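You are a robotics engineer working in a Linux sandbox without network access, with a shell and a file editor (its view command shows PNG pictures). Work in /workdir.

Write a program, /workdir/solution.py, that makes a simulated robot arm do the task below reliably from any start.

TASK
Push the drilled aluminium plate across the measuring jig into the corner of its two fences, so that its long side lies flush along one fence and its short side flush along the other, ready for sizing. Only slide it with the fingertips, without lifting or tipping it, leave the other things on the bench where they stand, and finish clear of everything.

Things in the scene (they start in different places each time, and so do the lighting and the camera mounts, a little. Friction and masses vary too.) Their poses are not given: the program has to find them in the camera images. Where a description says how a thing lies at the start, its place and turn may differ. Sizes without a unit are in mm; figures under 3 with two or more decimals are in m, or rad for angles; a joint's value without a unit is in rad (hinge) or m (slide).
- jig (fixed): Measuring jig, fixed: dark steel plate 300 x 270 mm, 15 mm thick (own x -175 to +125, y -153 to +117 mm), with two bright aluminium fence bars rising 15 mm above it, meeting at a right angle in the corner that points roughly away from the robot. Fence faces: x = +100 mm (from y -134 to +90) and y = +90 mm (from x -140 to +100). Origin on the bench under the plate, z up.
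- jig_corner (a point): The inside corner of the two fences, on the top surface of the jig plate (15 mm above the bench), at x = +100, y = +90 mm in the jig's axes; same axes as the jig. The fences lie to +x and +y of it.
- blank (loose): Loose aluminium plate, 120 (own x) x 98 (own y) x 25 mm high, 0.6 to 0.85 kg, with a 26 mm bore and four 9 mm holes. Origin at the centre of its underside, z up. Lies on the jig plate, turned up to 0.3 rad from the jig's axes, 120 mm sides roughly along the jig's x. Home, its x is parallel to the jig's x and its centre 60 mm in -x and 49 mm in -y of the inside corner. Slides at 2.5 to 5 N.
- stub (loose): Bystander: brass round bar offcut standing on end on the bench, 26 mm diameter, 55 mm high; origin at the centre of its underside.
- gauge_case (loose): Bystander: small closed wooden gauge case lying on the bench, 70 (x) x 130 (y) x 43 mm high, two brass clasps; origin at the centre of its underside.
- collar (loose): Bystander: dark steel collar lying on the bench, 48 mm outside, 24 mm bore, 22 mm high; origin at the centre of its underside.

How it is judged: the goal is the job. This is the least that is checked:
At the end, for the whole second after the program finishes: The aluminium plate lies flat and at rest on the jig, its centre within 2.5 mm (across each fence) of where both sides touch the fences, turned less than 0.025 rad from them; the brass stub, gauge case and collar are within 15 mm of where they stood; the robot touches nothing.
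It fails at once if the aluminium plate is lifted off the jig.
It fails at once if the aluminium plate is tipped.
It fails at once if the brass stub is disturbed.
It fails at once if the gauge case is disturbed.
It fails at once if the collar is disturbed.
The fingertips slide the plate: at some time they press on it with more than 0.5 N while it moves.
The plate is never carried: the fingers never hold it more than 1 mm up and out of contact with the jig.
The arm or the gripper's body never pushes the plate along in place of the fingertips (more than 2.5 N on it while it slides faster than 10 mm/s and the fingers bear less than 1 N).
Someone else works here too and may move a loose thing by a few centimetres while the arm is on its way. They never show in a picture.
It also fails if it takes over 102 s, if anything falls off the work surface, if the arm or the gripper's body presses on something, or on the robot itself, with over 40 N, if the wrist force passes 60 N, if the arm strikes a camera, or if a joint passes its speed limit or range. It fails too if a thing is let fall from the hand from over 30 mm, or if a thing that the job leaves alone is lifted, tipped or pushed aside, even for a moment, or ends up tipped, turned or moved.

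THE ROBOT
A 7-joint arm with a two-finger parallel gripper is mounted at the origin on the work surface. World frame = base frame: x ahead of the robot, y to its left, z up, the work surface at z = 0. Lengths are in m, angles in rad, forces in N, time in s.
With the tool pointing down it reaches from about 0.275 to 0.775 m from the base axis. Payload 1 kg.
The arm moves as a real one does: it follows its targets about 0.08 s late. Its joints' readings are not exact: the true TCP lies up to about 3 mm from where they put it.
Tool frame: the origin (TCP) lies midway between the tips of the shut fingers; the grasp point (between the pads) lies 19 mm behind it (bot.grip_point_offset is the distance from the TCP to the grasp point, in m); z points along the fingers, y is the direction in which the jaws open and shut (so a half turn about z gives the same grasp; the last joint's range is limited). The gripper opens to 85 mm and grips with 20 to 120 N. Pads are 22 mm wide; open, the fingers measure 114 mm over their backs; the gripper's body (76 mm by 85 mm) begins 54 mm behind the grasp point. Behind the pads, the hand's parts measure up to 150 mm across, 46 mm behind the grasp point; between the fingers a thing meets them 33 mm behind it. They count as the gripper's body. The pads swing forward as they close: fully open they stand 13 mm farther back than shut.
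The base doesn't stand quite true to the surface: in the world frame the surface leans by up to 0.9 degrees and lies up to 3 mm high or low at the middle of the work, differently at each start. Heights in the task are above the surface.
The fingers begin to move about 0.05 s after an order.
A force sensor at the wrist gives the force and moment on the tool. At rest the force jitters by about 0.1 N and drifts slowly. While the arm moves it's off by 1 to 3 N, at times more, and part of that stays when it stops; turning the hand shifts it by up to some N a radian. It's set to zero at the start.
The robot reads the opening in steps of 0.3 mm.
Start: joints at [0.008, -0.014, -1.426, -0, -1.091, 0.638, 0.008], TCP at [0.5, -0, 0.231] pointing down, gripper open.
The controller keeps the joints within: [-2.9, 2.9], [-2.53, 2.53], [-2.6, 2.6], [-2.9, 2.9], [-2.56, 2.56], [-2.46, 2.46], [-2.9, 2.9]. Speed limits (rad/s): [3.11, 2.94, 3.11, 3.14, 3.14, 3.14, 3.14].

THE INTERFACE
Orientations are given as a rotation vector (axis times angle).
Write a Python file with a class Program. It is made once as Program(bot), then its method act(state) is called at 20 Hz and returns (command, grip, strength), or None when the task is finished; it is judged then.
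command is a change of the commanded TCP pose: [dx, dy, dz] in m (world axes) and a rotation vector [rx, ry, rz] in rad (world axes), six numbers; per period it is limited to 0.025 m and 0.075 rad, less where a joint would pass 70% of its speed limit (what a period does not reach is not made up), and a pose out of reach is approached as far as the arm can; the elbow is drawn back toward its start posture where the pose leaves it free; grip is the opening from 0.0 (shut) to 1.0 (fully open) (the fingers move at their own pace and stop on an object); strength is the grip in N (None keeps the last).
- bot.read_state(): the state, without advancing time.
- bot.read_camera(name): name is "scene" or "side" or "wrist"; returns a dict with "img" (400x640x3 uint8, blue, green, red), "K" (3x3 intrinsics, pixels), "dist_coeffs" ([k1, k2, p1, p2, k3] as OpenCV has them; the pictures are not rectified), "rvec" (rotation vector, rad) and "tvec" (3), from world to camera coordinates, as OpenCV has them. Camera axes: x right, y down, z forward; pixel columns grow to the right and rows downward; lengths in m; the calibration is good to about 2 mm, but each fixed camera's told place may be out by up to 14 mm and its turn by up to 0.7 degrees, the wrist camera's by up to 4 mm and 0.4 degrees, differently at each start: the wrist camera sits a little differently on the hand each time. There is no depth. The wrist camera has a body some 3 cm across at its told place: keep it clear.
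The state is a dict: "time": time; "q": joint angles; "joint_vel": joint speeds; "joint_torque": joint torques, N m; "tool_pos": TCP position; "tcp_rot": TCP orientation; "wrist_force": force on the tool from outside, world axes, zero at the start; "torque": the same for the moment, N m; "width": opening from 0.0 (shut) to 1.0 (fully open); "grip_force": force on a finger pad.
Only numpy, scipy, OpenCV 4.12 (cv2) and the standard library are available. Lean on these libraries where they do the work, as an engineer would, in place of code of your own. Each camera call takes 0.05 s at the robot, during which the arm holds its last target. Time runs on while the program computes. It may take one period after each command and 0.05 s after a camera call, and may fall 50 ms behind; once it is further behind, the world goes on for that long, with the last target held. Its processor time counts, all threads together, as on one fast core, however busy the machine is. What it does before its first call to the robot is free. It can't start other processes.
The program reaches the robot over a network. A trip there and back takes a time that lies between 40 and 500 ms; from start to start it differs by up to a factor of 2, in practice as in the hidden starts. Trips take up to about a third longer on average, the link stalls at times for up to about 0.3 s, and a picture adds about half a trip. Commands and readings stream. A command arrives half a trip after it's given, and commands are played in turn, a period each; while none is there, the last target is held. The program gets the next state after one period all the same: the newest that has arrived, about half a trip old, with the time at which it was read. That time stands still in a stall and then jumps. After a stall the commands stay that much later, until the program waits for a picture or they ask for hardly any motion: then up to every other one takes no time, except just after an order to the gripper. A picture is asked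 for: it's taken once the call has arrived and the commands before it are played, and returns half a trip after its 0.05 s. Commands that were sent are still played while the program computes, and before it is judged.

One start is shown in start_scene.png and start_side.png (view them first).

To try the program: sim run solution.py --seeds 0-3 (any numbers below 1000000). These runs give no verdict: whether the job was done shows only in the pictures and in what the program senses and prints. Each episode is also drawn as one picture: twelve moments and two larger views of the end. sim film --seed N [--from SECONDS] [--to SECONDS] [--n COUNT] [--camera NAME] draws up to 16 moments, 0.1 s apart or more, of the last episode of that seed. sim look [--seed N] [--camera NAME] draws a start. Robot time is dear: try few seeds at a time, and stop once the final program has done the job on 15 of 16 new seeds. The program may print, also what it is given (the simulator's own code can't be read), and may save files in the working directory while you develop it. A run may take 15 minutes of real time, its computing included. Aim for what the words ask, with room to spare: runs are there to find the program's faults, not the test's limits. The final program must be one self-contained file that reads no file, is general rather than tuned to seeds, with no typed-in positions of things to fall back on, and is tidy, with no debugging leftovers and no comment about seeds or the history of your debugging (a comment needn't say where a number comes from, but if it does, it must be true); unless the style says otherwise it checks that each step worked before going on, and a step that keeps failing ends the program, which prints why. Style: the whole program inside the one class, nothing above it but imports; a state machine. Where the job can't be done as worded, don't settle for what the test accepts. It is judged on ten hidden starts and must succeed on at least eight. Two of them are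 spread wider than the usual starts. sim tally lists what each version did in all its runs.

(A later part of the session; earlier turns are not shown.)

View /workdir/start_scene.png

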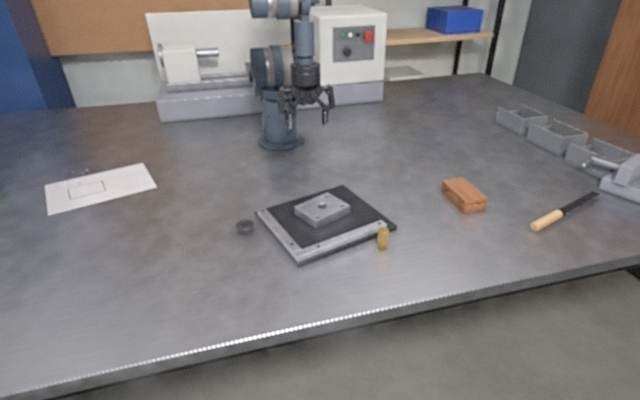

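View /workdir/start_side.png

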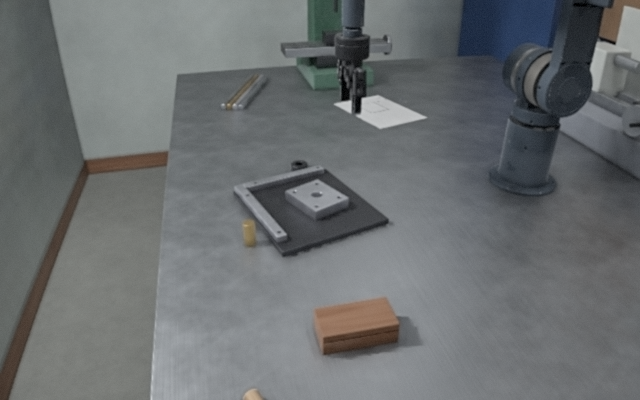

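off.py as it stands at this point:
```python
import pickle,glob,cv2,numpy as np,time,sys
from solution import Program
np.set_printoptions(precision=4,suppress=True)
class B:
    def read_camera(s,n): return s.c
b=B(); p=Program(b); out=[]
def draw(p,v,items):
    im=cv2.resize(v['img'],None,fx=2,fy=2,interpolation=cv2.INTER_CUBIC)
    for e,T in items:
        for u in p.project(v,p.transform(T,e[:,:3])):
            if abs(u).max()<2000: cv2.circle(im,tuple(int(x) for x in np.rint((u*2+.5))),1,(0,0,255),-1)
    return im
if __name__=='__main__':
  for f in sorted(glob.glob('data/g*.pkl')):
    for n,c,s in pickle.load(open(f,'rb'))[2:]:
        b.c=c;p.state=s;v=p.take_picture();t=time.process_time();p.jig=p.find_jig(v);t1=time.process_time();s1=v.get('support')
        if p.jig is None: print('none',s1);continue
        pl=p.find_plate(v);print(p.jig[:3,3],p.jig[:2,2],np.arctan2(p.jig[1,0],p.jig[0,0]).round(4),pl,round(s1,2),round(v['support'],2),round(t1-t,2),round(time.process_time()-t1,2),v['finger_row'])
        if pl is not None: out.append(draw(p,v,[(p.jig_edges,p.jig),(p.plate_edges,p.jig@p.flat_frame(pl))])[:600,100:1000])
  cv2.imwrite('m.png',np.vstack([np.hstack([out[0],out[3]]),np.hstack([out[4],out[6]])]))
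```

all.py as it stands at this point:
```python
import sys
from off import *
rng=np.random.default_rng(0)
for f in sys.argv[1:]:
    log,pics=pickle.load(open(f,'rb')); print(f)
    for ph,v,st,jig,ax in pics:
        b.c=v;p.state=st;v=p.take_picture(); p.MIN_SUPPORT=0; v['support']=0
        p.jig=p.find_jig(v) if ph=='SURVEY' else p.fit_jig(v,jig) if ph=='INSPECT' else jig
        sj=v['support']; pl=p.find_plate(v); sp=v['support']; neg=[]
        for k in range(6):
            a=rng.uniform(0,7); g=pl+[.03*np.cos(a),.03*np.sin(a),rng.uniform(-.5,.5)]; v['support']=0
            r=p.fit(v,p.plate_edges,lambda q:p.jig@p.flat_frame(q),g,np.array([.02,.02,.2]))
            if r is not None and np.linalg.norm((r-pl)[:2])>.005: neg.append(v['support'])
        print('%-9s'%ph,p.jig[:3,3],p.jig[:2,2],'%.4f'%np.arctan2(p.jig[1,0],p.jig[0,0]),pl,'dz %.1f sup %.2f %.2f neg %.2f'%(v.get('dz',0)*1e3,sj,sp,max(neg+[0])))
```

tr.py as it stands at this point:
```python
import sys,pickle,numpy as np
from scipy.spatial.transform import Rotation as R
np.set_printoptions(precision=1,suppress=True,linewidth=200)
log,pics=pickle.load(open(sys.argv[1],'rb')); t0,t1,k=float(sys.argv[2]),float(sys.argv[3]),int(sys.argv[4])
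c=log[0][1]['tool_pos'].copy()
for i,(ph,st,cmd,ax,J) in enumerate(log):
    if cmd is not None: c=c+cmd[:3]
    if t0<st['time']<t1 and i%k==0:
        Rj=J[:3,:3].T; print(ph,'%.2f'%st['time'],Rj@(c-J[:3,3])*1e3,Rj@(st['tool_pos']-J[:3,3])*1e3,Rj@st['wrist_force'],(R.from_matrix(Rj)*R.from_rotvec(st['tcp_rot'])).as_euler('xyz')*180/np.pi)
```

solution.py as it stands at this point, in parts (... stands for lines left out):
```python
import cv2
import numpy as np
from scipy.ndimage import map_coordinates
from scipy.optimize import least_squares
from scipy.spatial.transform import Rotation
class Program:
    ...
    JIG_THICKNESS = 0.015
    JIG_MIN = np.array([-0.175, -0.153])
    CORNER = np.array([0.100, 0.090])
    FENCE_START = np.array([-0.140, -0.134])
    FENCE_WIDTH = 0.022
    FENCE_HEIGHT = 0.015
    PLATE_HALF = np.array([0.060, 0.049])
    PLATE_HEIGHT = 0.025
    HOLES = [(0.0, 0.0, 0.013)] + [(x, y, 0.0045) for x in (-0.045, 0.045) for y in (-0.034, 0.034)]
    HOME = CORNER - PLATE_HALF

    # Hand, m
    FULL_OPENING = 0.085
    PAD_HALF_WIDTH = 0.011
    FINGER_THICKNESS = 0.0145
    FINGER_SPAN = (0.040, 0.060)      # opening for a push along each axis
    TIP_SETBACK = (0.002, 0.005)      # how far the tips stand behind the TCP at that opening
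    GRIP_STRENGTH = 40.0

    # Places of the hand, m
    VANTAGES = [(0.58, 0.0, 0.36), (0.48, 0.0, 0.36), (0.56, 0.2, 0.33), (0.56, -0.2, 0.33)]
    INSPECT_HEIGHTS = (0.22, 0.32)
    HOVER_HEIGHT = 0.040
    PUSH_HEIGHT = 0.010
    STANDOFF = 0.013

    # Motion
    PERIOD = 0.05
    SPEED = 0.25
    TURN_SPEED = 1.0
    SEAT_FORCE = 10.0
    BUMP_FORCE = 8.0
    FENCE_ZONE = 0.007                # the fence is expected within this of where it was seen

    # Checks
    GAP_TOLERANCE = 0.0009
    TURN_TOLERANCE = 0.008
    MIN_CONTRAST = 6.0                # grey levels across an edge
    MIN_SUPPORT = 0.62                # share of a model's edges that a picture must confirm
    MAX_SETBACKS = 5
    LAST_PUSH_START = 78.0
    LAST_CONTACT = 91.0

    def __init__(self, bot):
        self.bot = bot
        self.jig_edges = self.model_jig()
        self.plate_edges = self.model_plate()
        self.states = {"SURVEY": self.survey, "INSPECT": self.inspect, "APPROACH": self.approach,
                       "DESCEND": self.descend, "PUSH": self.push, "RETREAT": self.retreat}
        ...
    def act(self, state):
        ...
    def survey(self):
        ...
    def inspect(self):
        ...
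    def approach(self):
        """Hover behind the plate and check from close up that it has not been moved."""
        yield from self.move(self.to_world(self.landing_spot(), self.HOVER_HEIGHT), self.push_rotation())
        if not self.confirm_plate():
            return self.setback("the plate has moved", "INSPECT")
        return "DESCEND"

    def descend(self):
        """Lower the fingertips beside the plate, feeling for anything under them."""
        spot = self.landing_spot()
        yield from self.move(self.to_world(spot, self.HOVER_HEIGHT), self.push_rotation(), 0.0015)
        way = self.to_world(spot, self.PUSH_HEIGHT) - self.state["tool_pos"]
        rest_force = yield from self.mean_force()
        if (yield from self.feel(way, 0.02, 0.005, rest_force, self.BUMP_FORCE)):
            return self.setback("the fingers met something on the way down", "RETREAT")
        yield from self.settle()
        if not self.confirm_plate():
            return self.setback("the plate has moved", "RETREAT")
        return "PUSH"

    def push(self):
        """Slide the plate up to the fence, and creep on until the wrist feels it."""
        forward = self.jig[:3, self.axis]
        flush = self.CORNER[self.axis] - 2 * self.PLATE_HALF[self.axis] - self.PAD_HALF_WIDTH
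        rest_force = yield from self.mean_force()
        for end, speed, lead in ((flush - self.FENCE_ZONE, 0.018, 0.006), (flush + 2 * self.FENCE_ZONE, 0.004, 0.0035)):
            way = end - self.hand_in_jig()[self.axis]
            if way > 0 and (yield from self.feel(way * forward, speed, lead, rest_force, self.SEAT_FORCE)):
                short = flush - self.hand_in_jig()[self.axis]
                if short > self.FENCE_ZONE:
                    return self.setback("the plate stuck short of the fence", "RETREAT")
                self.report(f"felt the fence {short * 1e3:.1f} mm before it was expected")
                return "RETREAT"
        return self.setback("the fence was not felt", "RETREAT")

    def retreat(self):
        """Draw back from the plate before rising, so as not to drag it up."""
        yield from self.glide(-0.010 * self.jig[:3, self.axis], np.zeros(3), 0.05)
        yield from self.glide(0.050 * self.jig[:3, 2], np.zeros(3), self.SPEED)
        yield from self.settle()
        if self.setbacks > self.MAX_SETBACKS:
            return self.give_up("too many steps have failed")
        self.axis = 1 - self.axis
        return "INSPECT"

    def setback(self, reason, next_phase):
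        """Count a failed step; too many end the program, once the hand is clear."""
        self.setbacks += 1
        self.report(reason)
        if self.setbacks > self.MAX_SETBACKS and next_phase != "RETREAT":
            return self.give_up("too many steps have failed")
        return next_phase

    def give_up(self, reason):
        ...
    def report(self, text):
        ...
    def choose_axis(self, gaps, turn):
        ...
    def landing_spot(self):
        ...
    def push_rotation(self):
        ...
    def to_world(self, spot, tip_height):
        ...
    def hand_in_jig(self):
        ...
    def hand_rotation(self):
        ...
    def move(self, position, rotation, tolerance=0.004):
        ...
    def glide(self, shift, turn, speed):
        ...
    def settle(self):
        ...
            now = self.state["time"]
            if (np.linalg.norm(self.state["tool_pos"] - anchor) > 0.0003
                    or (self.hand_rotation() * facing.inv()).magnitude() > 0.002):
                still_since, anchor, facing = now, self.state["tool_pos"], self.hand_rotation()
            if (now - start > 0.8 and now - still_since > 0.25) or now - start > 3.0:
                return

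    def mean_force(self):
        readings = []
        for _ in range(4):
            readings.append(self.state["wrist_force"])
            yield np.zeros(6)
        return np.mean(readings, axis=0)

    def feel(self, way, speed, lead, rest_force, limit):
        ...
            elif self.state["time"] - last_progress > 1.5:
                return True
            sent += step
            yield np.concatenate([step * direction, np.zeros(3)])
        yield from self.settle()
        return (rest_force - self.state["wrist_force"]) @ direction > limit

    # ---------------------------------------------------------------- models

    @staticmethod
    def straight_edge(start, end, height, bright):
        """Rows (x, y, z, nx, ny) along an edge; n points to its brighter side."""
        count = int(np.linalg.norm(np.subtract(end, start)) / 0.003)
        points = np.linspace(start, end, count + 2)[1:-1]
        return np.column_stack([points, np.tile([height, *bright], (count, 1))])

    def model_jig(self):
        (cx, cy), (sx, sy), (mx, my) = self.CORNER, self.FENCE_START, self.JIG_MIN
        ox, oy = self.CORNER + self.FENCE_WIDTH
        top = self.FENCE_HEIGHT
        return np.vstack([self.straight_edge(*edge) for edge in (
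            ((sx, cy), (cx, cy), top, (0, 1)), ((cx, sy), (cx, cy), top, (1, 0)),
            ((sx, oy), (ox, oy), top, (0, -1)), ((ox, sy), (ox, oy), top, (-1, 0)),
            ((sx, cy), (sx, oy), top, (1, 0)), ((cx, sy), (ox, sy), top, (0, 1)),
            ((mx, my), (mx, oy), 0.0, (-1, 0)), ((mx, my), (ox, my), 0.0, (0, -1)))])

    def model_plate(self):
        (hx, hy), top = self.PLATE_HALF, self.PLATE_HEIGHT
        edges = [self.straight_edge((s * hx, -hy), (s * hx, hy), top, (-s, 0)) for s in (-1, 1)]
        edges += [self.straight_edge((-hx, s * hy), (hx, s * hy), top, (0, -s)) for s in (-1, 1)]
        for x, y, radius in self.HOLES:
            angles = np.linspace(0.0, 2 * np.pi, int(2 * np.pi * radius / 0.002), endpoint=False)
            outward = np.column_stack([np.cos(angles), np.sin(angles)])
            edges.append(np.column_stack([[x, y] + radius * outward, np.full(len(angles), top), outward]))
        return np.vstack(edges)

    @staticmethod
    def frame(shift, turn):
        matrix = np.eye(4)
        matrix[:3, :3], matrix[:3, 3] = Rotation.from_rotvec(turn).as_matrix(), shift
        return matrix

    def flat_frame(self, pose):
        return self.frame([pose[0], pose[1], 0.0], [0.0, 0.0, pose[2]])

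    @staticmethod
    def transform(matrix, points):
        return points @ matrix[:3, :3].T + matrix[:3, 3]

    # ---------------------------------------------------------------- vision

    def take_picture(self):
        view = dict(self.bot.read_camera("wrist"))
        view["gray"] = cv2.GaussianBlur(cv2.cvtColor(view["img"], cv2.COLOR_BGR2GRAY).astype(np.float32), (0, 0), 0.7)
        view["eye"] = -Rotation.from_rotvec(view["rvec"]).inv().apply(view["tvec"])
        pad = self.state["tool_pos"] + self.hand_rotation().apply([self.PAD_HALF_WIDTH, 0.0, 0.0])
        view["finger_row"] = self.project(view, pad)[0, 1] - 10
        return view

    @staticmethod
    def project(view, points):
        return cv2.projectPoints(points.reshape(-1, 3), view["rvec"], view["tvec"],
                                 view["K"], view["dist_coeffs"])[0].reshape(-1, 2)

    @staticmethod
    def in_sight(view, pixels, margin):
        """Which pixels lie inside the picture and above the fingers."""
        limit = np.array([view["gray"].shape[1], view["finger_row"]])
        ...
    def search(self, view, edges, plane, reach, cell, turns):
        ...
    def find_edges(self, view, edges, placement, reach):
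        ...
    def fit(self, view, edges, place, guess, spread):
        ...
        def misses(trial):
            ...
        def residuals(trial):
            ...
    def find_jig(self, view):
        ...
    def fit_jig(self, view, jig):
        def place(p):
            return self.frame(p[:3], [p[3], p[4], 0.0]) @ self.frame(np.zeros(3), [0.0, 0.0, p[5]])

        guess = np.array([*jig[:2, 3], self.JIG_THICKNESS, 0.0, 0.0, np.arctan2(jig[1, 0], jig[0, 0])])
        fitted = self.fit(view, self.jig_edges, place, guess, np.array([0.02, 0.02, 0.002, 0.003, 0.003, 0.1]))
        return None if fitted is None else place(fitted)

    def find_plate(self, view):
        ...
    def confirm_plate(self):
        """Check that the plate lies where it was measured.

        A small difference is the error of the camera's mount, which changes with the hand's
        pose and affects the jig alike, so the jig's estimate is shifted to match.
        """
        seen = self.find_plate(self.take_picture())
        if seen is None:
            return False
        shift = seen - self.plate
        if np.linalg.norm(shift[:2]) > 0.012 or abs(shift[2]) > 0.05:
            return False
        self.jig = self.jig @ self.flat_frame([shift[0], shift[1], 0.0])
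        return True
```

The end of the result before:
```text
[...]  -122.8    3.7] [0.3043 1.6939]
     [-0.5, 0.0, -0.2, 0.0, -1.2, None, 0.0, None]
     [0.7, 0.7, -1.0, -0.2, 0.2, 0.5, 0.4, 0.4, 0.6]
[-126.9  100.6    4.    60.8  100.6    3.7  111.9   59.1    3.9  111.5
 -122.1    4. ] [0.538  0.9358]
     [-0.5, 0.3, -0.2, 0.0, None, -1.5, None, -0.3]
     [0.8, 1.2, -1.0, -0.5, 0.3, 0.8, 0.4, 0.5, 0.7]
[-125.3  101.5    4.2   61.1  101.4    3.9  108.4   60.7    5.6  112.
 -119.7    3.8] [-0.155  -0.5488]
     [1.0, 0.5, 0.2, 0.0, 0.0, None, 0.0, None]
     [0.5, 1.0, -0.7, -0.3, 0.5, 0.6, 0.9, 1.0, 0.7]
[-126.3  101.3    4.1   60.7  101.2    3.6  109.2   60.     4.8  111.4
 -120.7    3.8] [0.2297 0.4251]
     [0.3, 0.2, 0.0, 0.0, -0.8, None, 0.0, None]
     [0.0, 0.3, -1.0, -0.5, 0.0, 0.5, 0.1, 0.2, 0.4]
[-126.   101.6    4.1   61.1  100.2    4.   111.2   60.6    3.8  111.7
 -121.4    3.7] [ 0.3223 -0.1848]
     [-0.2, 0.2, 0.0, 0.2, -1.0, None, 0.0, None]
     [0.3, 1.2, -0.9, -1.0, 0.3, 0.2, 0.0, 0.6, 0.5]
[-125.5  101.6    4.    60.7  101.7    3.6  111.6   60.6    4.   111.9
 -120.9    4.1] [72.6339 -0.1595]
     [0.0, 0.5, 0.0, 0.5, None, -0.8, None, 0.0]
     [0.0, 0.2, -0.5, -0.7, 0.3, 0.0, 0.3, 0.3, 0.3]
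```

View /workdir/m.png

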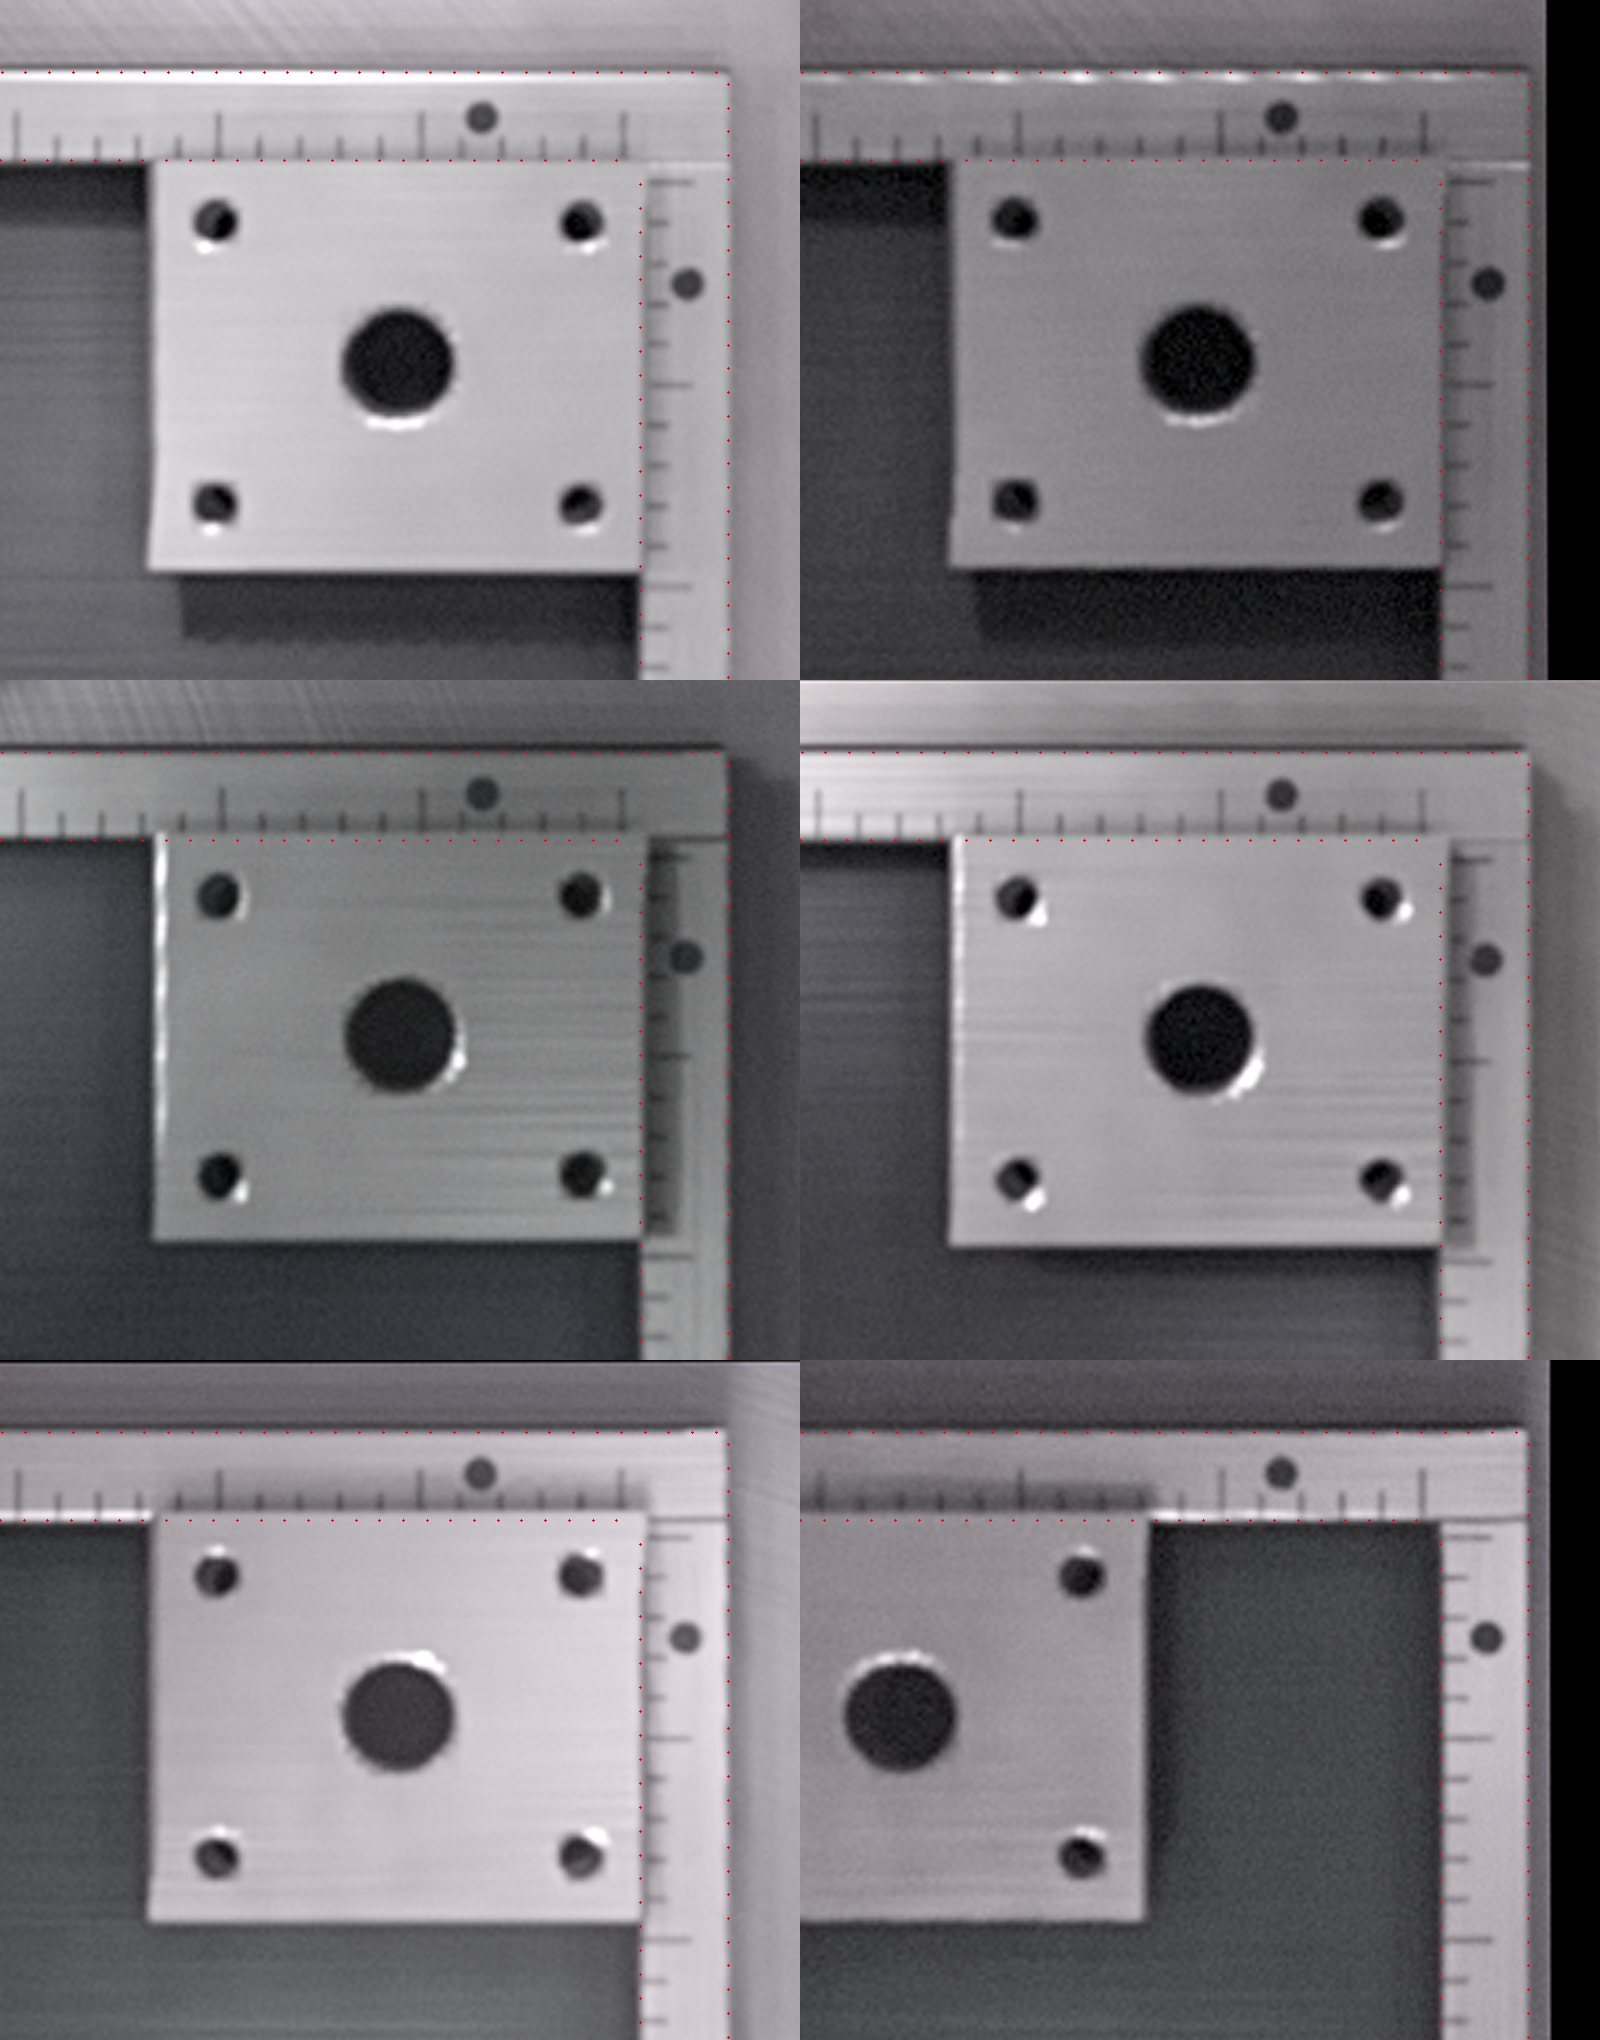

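```bash
cd /workdir; cat > geo.py <<'E'
from off import *
from scipy.optimize import least_squares
def circ(x,y,r,z,n):
    a=np.linspace(0,2*np.pi,n,endpoint=False);o=np.c_[np.cos(a),np.sin(a)];return np.c_[[x,y]+r*o,np.full(n,z),o]
J0=p.jig_edges.copy();P0=p.plate_edges.copy()
def jm(g):
    E=J0.copy(); f=E[:,2]>0
    out=f&(((E[:,4]==-1))|(E[:,3]==-1)); E[out,:2]-=g[0]*E[out,3:]*1e-3
    E[:,:2]+=g[1]*E[:,3:]*1e-3
    return np.vstack([E]+[circ(g[2+2*i]*1e-3,g[3+2*i]*1e-3,g[10]*1e-3,.015,24) for i in range(4)])
def pm(g):
    hx,hy,a,c,r,R=g[11:]*1e-3; E=P0[:144].copy(); E[:,0]*=hx/.06;E[:,1]*=hy/.049
    return np.vstack([E,circ(0,0,R,.025,40)]+[circ(s*a,t*c,r,.025,14) for s in(-1,1) for t in(-1,1)])
g=np.array([0,0,-126,101,61,101,111,60,111,-121,3.9,60,49,45,34,4.5,13.])
V=[];X=[]
for f in glob.glob('data/r*.pkl'):
    for ph,v,st,jig,ax in pickle.load(open(f,'rb'))[1]:
        if ph in('SURVEY','INSPECT'):
            b.c=v;p.state=st;v=p.take_picture();p.jig=p.find_jig(v) if jig is None else p.fit_jig(v,jig);pl=p.find_plate(v)
            V.append((f,v));X.append([*p.jig[:3,3],0,0,np.arctan2(p.jig[1,0],p.jig[0,0]),*pl])
X=np.array(X)
def Ts(q): J=p.frame(q[:3],[q[3],q[4],0])@p.frame([0,0,0],[0,0,q[5]]);return J,J@p.flat_frame(q[6:])
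for it in range(3):
    obs=[[p.find_edges(v,E,T,3) for E,T in zip((jm(g),pm(g)),Ts(q))] for (f,v),q in zip(V,X)]
    def res(z):
        gg=z[:17];Q=z[17:].reshape(-1,9);r=[];M=(jm(gg),pm(gg))
        for (f,v),q,o in zip(V,Q,obs):
            for E,T,(t,n,vi,fo) in zip(M,Ts(q),o):
                m=np.sum((p.project(v,p.transform(T,E[fo,:3]))-t[fo])*n[fo],1); r.append(m/np.sqrt(1+2*abs(m)))
            r.append(q[3:5]/.01)
        return np.concatenate(r)
    z=least_squares(res,np.r_[g,X.ravel()],x_scale='jac',max_nfev=6).x;g=z[:17];X=z[17:].reshape(-1,9);print(g.round(2))
for (f,v),q in zip(V,X): print(f[5:12],q[:6],((p.HOME-q[6:8])*1e3).round(2),q[8].round(4))
E
time python3 geo.py
```

```text
[  -1.1    -0.53 -125.82  100.82   59.83  100.87  111.13   59.63  111.
 -120.76    3.87   59.69   49.71   44.07   34.04    4.91   13.27]
[  -1.06   -0.52 -125.85  100.85   59.85  100.88  111.15   59.64  111.03
 -120.76    3.89   59.69   49.71   44.08   34.04    4.93   13.27]
[  -1.05   -0.52 -125.85  100.83   59.85  100.88  111.14   59.63  111.02
 -120.74    3.89   59.69   49.72   44.07   34.04    4.94   13.27]
r219247 [ 0.5634 -0.0957  0.013   0.0013 -0.005  -0.7135] [89.62 70.08] -0.2049
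r219247 [ 0.5626 -0.096   0.0132  0.0026 -0.0123 -0.712 ] [89.78 70.08] -0.205
r219247 [ 0.5648 -0.0961  0.0128 -0.0016 -0.0082 -0.7149] [102.06   1.42] 0.0068
r219247 [ 0.5631 -0.096   0.0113  0.0111 -0.0029 -0.7103] [0.87 2.08] -0.0047
r219247 [ 0.5648 -0.096   0.0117 -0.01   -0.0072 -0.7142] [0.85 1.32] 0.002
r219232 [ 0.5858  0.0084  0.0139  0.0016 -0.0031 -1.2062] [62.23 54.83] -0.2658
r219232 [ 0.5863  0.0079  0.0132  0.0044 -0.0062 -1.2056] [62.41 54.74] -0.2675
r219232 [ 0.587   0.012   0.0133  0.0017  0.0007 -1.2052] [76.98  0.41] -0.0009
r219232 [ 0.5866  0.0079  0.0132  0.0055 -0.0066 -1.2049] [0.71 0.81] -0.0003
r219229 [ 0.5707  0.082   0.0174 -0.021   0.0171 -0.3439] [77.68 70.31] -0.0551
r219229 [ 0.5699  0.0783  0.0152 -0.0015  0.0164 -0.3436] [78.45 70.33] -0.0566
r219229 [ 0.5738  0.0824  0.0149 -0.0065  0.0089 -0.3418] [82.06  0.23] -0.0015
r219229 [ 0.57    0.078   0.0151  0.0007  0.0175 -0.3442] [0.96 0.46] 0.0006
r219227 [ 0.621   0.0016  0.0148  0.0001  0.0042 -1.2108] [61.97 72.16] -0.1955
r219227 [ 0.6211  0.0013  0.0138  0.0016  0.0069 -1.2096] [62.52 72.66] -0.1978
r219227 [ 0.6226  0.0005  0.0143 -0.0023  0.0114 -1.2111] [73.25  0.64] 0.0001
r219227 [ 0.6211  0.0014  0.0137  0.0014  0.0083 -1.209 ] [0.76 0.54] -0.0006

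real	0m18.195s
user	0m31.115s
sys	0m0.307s
```

```bash
cd /workdir; python3 - <<'E'
s=open('solution.py').read()
def rep(a,b):
    global s
    assert s.count(a)==1,a
    s=s.replace(a,b)
def block(a,b,new):
    global s
    s=s[:s.index(a)]+new+s[s.index(b):]
rep('''    HOLES = [(0.0, 0.0, 0.013)] + [(x, y, 0.0045) for x in (-0.045, 0.045) for y in (-0.034, 0.034)]
    HOME = CORNER - PLATE_HALF
''','''    HOME = CORNER - PLATE_HALF

    # Marks as they show in pictures, m; round ones are (x, y, radius)
    PLATE_OUTLINE = (0.0597, 0.0497)
    HOLES = [(0.0, 0.0, 0.0133)] + [(x, y, 0.0049) for x in (-0.044, 0.044) for y in (-0.034, 0.034)]
    SCREWS = [(-0.1255, 0.1013, 0.004), (0.0603, 0.1013, 0.004), (0.1115, 0.060, 0.004), (0.1115, -0.1205, 0.004)]
''')
rep('''    SEAT_FORCE = 10.0
    BUMP_FORCE = 8.0
''','''    LOWERING = (0.020, 0.005)         # speed and lead of the guarded motions
    SLIDING = (0.020, 0.006)
    CREEPING = (0.004, 0.0035)
    SEAT_FORCE = 10.0
    BUMP_FORCE = 8.0
    LEAN = 0.015                      # rad, keeps the plate on a fence it already touches
''')
rep("GAP_TOLERANCE = 0.0009","GAP_TOLERANCE = 0.0012")
rep("TURN_TOLERANCE = 0.008","TURN_TOLERANCE = 0.010")
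rep('''    LAST_PUSH_START = 78.0
    LAST_CONTACT = 91.0
''','''    MOVED = (0.008, 0.05)             # shift and turn beyond which the plate counts as moved

    # Deadlines, s
    LAST_PUSH_START = 80.0
    LAST_LOOK = 92.0
    LAST_CONTACT = 94.0
''')
block("    def descend(","    def setback(",'''    def descend(self):
        """Lower the fingertips beside the plate, feeling for anything under them."""
        spot = self.landing_spot()
        yield from self.move(self.to_world(spot, self.HOVER_HEIGHT), self.push_rotation())
        way = self.to_world(spot, self.PUSH_HEIGHT) - self.state["tool_pos"]
        length = np.linalg.norm(way)
        if (yield from self.feel(way / length, [(length, *self.LOWERING)], self.BUMP_FORCE)):
            return self.setback("the fingers met something on the way down", "RETREAT")
        if not self.confirm_plate():
            return self.setback("the plate has moved", "RETREAT")
        return "PUSH"

    def push(self):
        """Slide the plate up to the fence, and creep on until the wrist feels it."""
        along, across = self.axis, 1 - self.axis
        direction = self.jig[:3, along]
        if self.HOME[across] - self.plate[across] < 0.003:
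            direction = direction + self.LEAN * self.jig[:3, across]
        flush = self.CORNER[along] - 2 * self.PLATE_HALF[along] - self.PAD_HALF_WIDTH
        way = flush - self.hand_in_jig()[along]
        stages = [(way - self.FENCE_ZONE, *self.SLIDING), (way + 2 * self.FENCE_ZONE, *self.CREEPING)]
        if not (yield from self.feel(direction, stages, self.SEAT_FORCE)):
            return self.setback("the fence was not felt", "RETREAT")
        short = flush - self.hand_in_jig()[along]
        if short > self.FENCE_ZONE:
            return self.setback(f"the plate stuck {short * 1e3:.0f} mm short of the fence", "RETREAT")
        self.report(f"felt the {'xy'[along]} fence, {-short * 1e3:+.1f} mm from where it was seen")
        self.axis = across
        return "RETREAT"

    def retreat(self):
        """Draw back from the plate before rising, so as not to drag it up."""
        yield from self.glide(self.hand_rotation().apply([-0.010, 0.0, 0.0]), np.zeros(3), 0.04)
        yield from self.glide(0.050 * self.jig[:3, 2], np.zeros(3), self.SPEED)
        yield from self.settle()
        if self.setbacks > self.MAX_SETBACKS:
            return self.give_up("too many steps have failed")
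        if self.state["time"] > self.LAST_LOOK:
            return self.give_up("no time is left to measure the plate again")
        return "INSPECT"

''')
rep('''        if self.setbacks > self.MAX_SETBACKS and next_phase != "RETREAT":
            return self.give_up("too many steps have failed")
        return next_phase
''','''        return next_phase if next_phase == "RETREAT" else self.carry_on(next_phase)

    def carry_on(self, next_phase):
        if self.setbacks > self.MAX_SETBACKS:
            return self.give_up("too many steps have failed")
        if self.state["time"] > self.LAST_LOOK:
            return self.give_up("no time is left to measure the plate again")
        return next_phase
''')
rep('''        if self.setbacks > self.MAX_SETBACKS:
            return self.give_up("too many steps have failed")
        if self.state["time"] > self.LAST_LOOK:
            return self.give_up("no time is left to measure the plate again")
        return "INSPECT"
''','''        return self.carry_on("INSPECT")
''')
block("    def mean_force(","    # ---------------------------------------------------------------- models",'''    def feel(self, direction, stages, limit):
        """Move along a line until something resists; returns whether anything did.

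        Each stage is (distance from the start, speed, lead). The target never runs more than
        the lead ahead of the last position read, which bounds the force however late the
        readings come.
        """
        readings = []
        for _ in range(4):
            readings.append(self.state["wrist_force"])
            yield np.zeros(6)
        rest_force = np.mean(readings, axis=0)

        def resisted():
            return (rest_force - self.state["wrist_force"]) @ direction > limit

        origin, sent, last_progress = self.state["tool_pos"], 0.0, self.state["time"]
        for end, speed, lead in stages:
            while sent < end - 1e-6 and self.state["time"] < self.LAST_CONTACT:
                reached = (self.state["tool_pos"] - origin) @ direction
                step = np.clip(min(reached + lead, end) - sent, 0.0, speed * self.PERIOD)
                if step > 0.1 * speed * self.PERIOD:
                    last_progress = self.state["time"]
                if resisted() or self.state["time"] - last_progress > 2.0:
                    return True
                sent += step
                yield np.concatenate([step * direction, np.zeros(3)])
        yield from self.settle()
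        return resisted()

''')
block("    def model_jig(","    @staticmethod\n    def frame(",'''    @staticmethod
    def round_edge(x, y, radius, height, spacing):
        """Rows (x, y, z, nx, ny) round a dark spot."""
        angles = np.linspace(0.0, 2 * np.pi, int(2 * np.pi * radius / spacing), endpoint=False)
        outward = np.column_stack([np.cos(angles), np.sin(angles)])
        return np.column_stack([[x, y] + radius * outward, np.full(len(angles), height), outward])

    def model_jig(self):
        """Both fences with their screws, and the two open sides of the jig plate."""
        (cx, cy), (sx, sy), (mx, my) = self.CORNER, self.FENCE_START, self.JIG_MIN
        ox, oy = self.CORNER + self.FENCE_WIDTH
        top = self.FENCE_HEIGHT
        edges = [self.straight_edge(*edge) for edge in (
            ((sx, cy), (cx, cy), top, (0, 1)), ((cx, sy), (cx, cy), top, (1, 0)),
            ((sx, oy), (ox, oy), top, (0, -1)), ((ox, sy), (ox, oy), top, (-1, 0)),
            ((sx, cy), (sx, oy), top, (1, 0)), ((cx, sy), (ox, sy), top, (0, 1)),
            ((mx, my), (mx, oy), 0.0, (-1, 0)), ((mx, my), (ox, my), 0.0, (0, -1)))]
        return np.vstack(edges + [self.round_edge(*screw, top, 0.0007) for screw in self.SCREWS])

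    def model_plate(self):
        """The outline and the holes of the plate's top face."""
        (hx, hy), top = self.PLATE_OUTLINE, self.PLATE_HEIGHT
        edges = [self.straight_edge((s * hx, -hy), (s * hx, hy), top, (-s, 0)) for s in (-1, 1)]
        edges += [self.straight_edge((-hx, s * hy), (hx, s * hy), top, (0, -s)) for s in (-1, 1)]
        return np.vstack(edges + [self.round_edge(*hole, top, 0.002) for hole in self.HOLES])

''')
rep("0.002, 0.003, 0.003, 0.1]","0.003, 0.005, 0.005, 0.1]")
rep("> 0.012 or abs(shift[2]) > 0.05","> self.MOVED[0] or abs(shift[2]) > self.MOVED[1]")
open('solution.py','w').write(s)
E
python3 all.py data/r*.pkl; python3 off.py; python3 tr.py data/r219247_8785.pkl 46 60 12
```

```text
data/r219227_5242.pkl
SURVEY    [0.6206 0.0018 0.0135] [-0.0005  0.0005] -1.2105 [-0.0217 -0.0309 -0.1963] dz 1.1 sup 1.00 1.00 neg 0.22
INSPECT   [0.6205 0.0016 0.0131] [0.0015 0.0009] -1.2099 [-0.022  -0.0312 -0.197 ] dz 0.9 sup 1.00 1.00 neg 0.38
APPROACH  [0.6204 0.0014 0.0132] [0.001  0.0007] -1.2109 [-0.0224 -0.0294 -0.1962] dz 1.3 sup 0.00 1.00 neg 0.28
DESCEND   [0.6214 0.0023 0.0132] [0.001  0.0007] -1.2109 [-0.0219 -0.0305 -0.1972] dz 1.5 sup 0.00 0.99 neg 0.45
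INSPECT   [0.622  0.0007 0.014 ] [0.0023 0.0023] -1.2103 [-0.0328  0.041  -0.0011] dz 0.2 sup 0.92 1.00 neg 0.00
APPROACH  [0.6219 0.0007 0.014 ] [0.001  0.0002] -1.2107 [-0.0325  0.0424  0.0028] dz -0.1 sup 0.00 0.99 neg 0.25
DESCEND   [0.6231 0.0005 0.014 ] [0.001  0.0002] -1.2107 [-0.0333  0.0413  0.0025] dz -0.0 sup 0.00 0.99 neg 0.38
INSPECT   [0.6206 0.0016 0.0131] [0.0029 0.0013] -1.2094 [0.0397 0.041  0.0001] dz 0.2 sup 0.85 1.00 neg 0.35
data/r219229_5562.pkl
SURVEY    [0.5702 0.0819 0.0157] [0.0074 0.0053] -0.3443 [-0.0376 -0.0286 -0.0566] dz 0.8 sup 0.99 1.00 neg 0.30
INSPECT   [0.5692 0.078  0.0152] [0.0064 0.0019] -0.3442 [-0.0378 -0.0289 -0.0547] dz 0.2 sup 1.00 1.00 neg 0.00
APPROACH  [0.569  0.078  0.0156] [0.0022 0.0018] -0.3443 [-0.0375 -0.0276 -0.0531] dz -0.8 sup 0.00 0.98 neg 0.27
DESCEND   [0.5689 0.0782 0.0156] [0.0022 0.0018] -0.3443 [-0.0372 -0.0279 -0.0579] dz -0.9 sup 0.00 0.94 neg 0.34
INSPECT   [0.5734 0.0821 0.0142] [0.0021 0.0024] -0.3418 [-0.0416  0.0413 -0.0022] dz 0.7 sup 0.90 1.00 neg 0.28
APPROACH  [0.5731 0.0821 0.0143] [0.0005 0.0009] -0.3398 [-0.0407  0.0425 -0.0002] dz 0.0 sup 0.00 0.99 neg 0.29
DESCEND   [0.5746 0.0824 0.0143] [0.0005 0.0009] -0.3398 [-0.0417  0.0419 -0.0003] dz 0.4 sup 0.00 0.99 neg 0.41
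INSPECT   [0.5692 0.0778 0.0154] [0.0062 0.0007] -0.3448 [0.0399 0.0411 0.0009] dz -0.6 sup 0.85 1.00 neg 0.46
data/r219232_6171.pkl
SURVEY    [0.5853 0.0086 0.0126] [-0.0053  0.0002] -1.2059 [-0.0218 -0.0134 -0.2666] dz 1.5 sup 1.00 1.00 neg 0.13
INSPECT   [0.5858 0.0082 0.0123] [-0.0075 -0.0018] -1.2055 [-0.0219 -0.0133 -0.2675] dz 1.4 sup 1.00 1.00 neg 0.24
APPROACH  [0.5858 0.0082 0.0122] [-0.0032 -0.0005] -1.2058 [-0.0227 -0.0128 -0.2675] dz 0.8 sup 0.00 1.00 neg 0.34
DESCEND   [0.5853 0.0091 0.0122] [-0.0032 -0.0005] -1.2058 [-0.0218 -0.0128 -0.2701] dz 0.6 sup 0.00 0.98 neg 0.48
INSPECT   [0.5866 0.0122 0.0123] [-0.0027  0.0007] -1.2052 [-0.0367  0.041  -0.0006] dz 0.7 sup 0.92 1.00 neg 0.18
APPROACH  [0.5866 0.0122 0.0121] [-0.001  -0.0003] -1.2055 [-0.037   0.0426  0.0014] dz 1.0 sup 0.00 0.98 neg 0.47
DESCEND   [0.5881 0.0122 0.0121] [-0.001  -0.0003] -1.2055 [-0.0374  0.0413 -0.0004] dz 1.5 sup 0.00 0.98 neg 0.45
INSPECT   [0.586  0.0081 0.0126] [-0.0076 -0.0014] -1.2049 [0.0398 0.0406 0.0006] dz 0.4 sup 0.85 1.00 neg 0.47
data/r219247_8785.pkl
SURVEY    [ 0.5628 -0.0959  0.0118] [-0.0063 -0.0019] -0.7133 [-0.0494 -0.0287 -0.2051] dz 0.6 sup 0.98 1.00 neg 0.32
INSPECT   [ 0.5622 -0.0961  0.0119] [-0.012  -0.0031] -0.7118 [-0.0496 -0.0287 -0.2053] dz 0.9 sup 1.00 1.00 neg 0.37
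APPROACH  [ 0.5625 -0.096   0.0112] [-0.0044 -0.0017] -0.7103 [-0.0493 -0.0278 -0.2057] dz 0.3 sup 0.00 1.00 neg 0.22
DESCEND   [ 0.5631 -0.0957  0.0112] [-0.0044 -0.0017] -0.7103 [-0.0497 -0.0281 -0.2071] dz 0.7 sup 0.00 0.99 neg 0.30
INSPECT   [ 0.5642 -0.0961  0.0123] [-0.0095 -0.0002] -0.7152 [-0.0618  0.04    0.0072] dz -0.1 sup 0.90 1.00 neg 0.42
APPROACH  [ 0.5645 -0.096   0.0115] [-0.0024 -0.0002] -0.7156 [-0.0609  0.0406  0.0064] dz 0.4 sup 0.00 0.96 neg 0.37
DESCEND   [ 0.5663 -0.0967  0.0115] [-0.0024 -0.0002] -0.7156 [-0.0632  0.04    0.0067] dz 0.8 sup 0.00 0.98 neg 0.61
INSPECT   [ 0.5623 -0.096   0.0117] [-0.0107 -0.0033] -0.7111 [ 0.0399  0.0395 -0.0029] dz -1.1 sup 0.85 1.00 neg 0.38
APPROACH  [ 0.5625 -0.0959  0.011 ] [-0.0032 -0.0014] -0.7098 [ 0.0404  0.04   -0.0031] dz 1.1 sup 0.00 0.97 neg 0.25
DESCEND   [ 0.5629 -0.0962  0.011 ] [-0.0032 -0.0014] -0.7098 [ 0.0399  0.0404 -0.0031] dz 1.5 sup 0.00 0.97 neg 0.34
INSPECT   [ 0.5641 -0.0961  0.0118] [-0.0096  0.001 ] -0.7135 [0.0396 0.0403 0.0013] dz -0.6 sup 0.81 1.00 neg 0.36
[0.5705 0.0823 0.0156] [0.0082 0.0071] -0.3464 [-0.0374 -0.0287 -0.0532] 0.99 1.0 0.33 0.12 232.87755777213619
[0.5701 0.082  0.016 ] [0.0005 0.0071] -0.3469 [-0.0373 -0.0284 -0.0534] 0.95 1.0 0.33 0.11 232.93723501330788
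[0.5709 0.0803 0.0178] [-0.0002 -0.003 ] -0.3507 [-0.0386 -0.0269 -0.0495] 0.94 1.0 0.29 0.11 232.57055629936082
[ 0.5587 -0.0206  0.0172] [-0.003  -0.0029] -1.2754 [-0.01   -0.0046  0.1366] 1.0 1.0 0.3 0.11 232.88558344154973
[ 0.5582 -0.0204  0.0167] [-0.0042 -0.0046] -1.2767 [-0.0102 -0.0044  0.1375] 1.0 1.0 0.3 0.11 232.92856478964916
[ 0.5586 -0.0199  0.0167] [0.0007 0.0009] -1.2744 [-0.0098 -0.0047  0.1348] 1.0 1.0 0.3 0.11 232.5832594773143
[0.5859 0.0096 0.0132] [-0.0031  0.0071] -1.2046 [-0.0215 -0.0141 -0.2691] 0.91 1.0 0.31 0.11 232.8629460286443
[0.5855 0.0089 0.0126] [-0.0017  0.0049] -1.2046 [-0.0217 -0.0137 -0.2683] 0.84 1.0 0.31 0.11 232.90848218448645
[0.5806 0.0073 0.0116] [-0.0012  0.0031] -1.2036 [-0.0217 -0.0083 -0.2684] 0.84 1.0 0.3 0.11 232.53546898057516
PUSH 46.29 [-141.6   39.3    7.4] [-145.9   39.4    7.7] [ 1.  -0.6 -0.3] [179.9   0.1  -0. ]
PUSH 46.89 [-135.4   39.3    7.4] [-140.2   40.1    7.8] [ 1.5 -0.3 -0. ] [-180.   -0.    0.]
PUSH 47.50 [-127.9   39.3    7.4] [-133.7   39.5    8. ] [-0.  -0.1  0.5] [179.9   0.1  -0. ]
PUSH 48.09 [-121.6   39.3    7.4] [-127.3   39.5    8. ] [-0.3 -0.5  0.7] [179.9   0.1  -0. ]
PUSH 48.69 [-115.3   39.3    7.4] [-121.    39.6    8. ] [-0.7 -0.3  0.9] [179.9   0.1  -0. ]
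PUSH 49.29 [-108.8   39.3    7.4] [-114.5   39.5    8. ] [-0.8 -0.3  1.7] [179.9   0.1   0. ]
PUSH 49.89 [-101.6   39.3    7.4] [-107.3   39.4    8. ] [-0.6 -1.   1.1] [179.9   0.1   0. ]
PUSH 50.49 [-94.2  39.3   7.4] [-99.7  39.5   8. ] [-0.6 -0.6  0.7] [179.9   0.1   0. ]
PUSH 51.10 [-86.7  39.3   7.4] [-91.9  39.5   8. ] [-0.7 -0.7  1.5] [179.9   0.1  -0. ]
PUSH 51.70 [-79.3  39.3   7.4] [-84.4  39.5   8. ] [-0.7 -0.7  1.3] [179.9   0.1  -0. ]
PUSH 52.29 [-71.9  39.3   7.4] [-77.1  39.5   8. ] [-0.5 -0.1  1.4] [179.9   0.1  -0. ]
PUSH 52.89 [-64.5  39.3   7.4] [-70.1  39.6   8. ] [-0.3 -0.8  1.2] [179.9   0.   -0. ]
PUSH 53.49 [-57.9  39.3   7.4] [-63.7  39.6   8. ] [-0.5 -0.4  0.6] [179.9   0.   -0. ]
PUSH 54.09 [-51.5  39.3   7.4] [-57.3  39.6   8. ] [-0.5 -0.5  1.2] [179.9   0.   -0. ]
PUSH 54.69 [-45.1  39.3   7.4] [-50.8  39.5   8. ] [-0.5  0.1  0.8] [179.9   0.1  -0. ]
PUSH 55.29 [-38.3  39.3   7.4] [-44.   39.4   8. ] [-1.1 -0.4  1.7] [179.9   0.1   0. ]
PUSH 55.89 [-38.3  39.3   7.4] [-38.   39.5   8. ] [-0.6 -0.6  1.1] [179.9   0.   -0. ]
PUSH 56.49 [-38.3  39.3   7.4] [-38.   39.6   8. ] [-0.9 -1.4  1.2] [179.9   0.1  -0. ]
PUSH 57.10 [-35.9  39.3   7.4] [-37.5  39.6   8. ] [-0.5 -1.5  0.3] [179.9   0.1  -0. ]
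PUSH 57.70 [-33.5  39.3   7.4] [-34.9  39.6   8. ] [-0.4 -1.7  0.9] [180.   0.  -0.]
PUSH 58.29 [-31.1  39.3   7.4] [-33.2  39.2   8. ] [-0.8 -0.3  1.3] [179.9   0.1  -0. ]
RETREAT 58.89 [-30.2  39.3   7.4] [-32.6  38.8   8. ] [-10.   -0.    7.7] [179.8   0.3   0.1]
RETREAT 59.48 [-39.4  39.3  16. ] [-32.6  38.8   7.9] [-10.3   2.2  10.2] [179.7   0.5   0.1]
```

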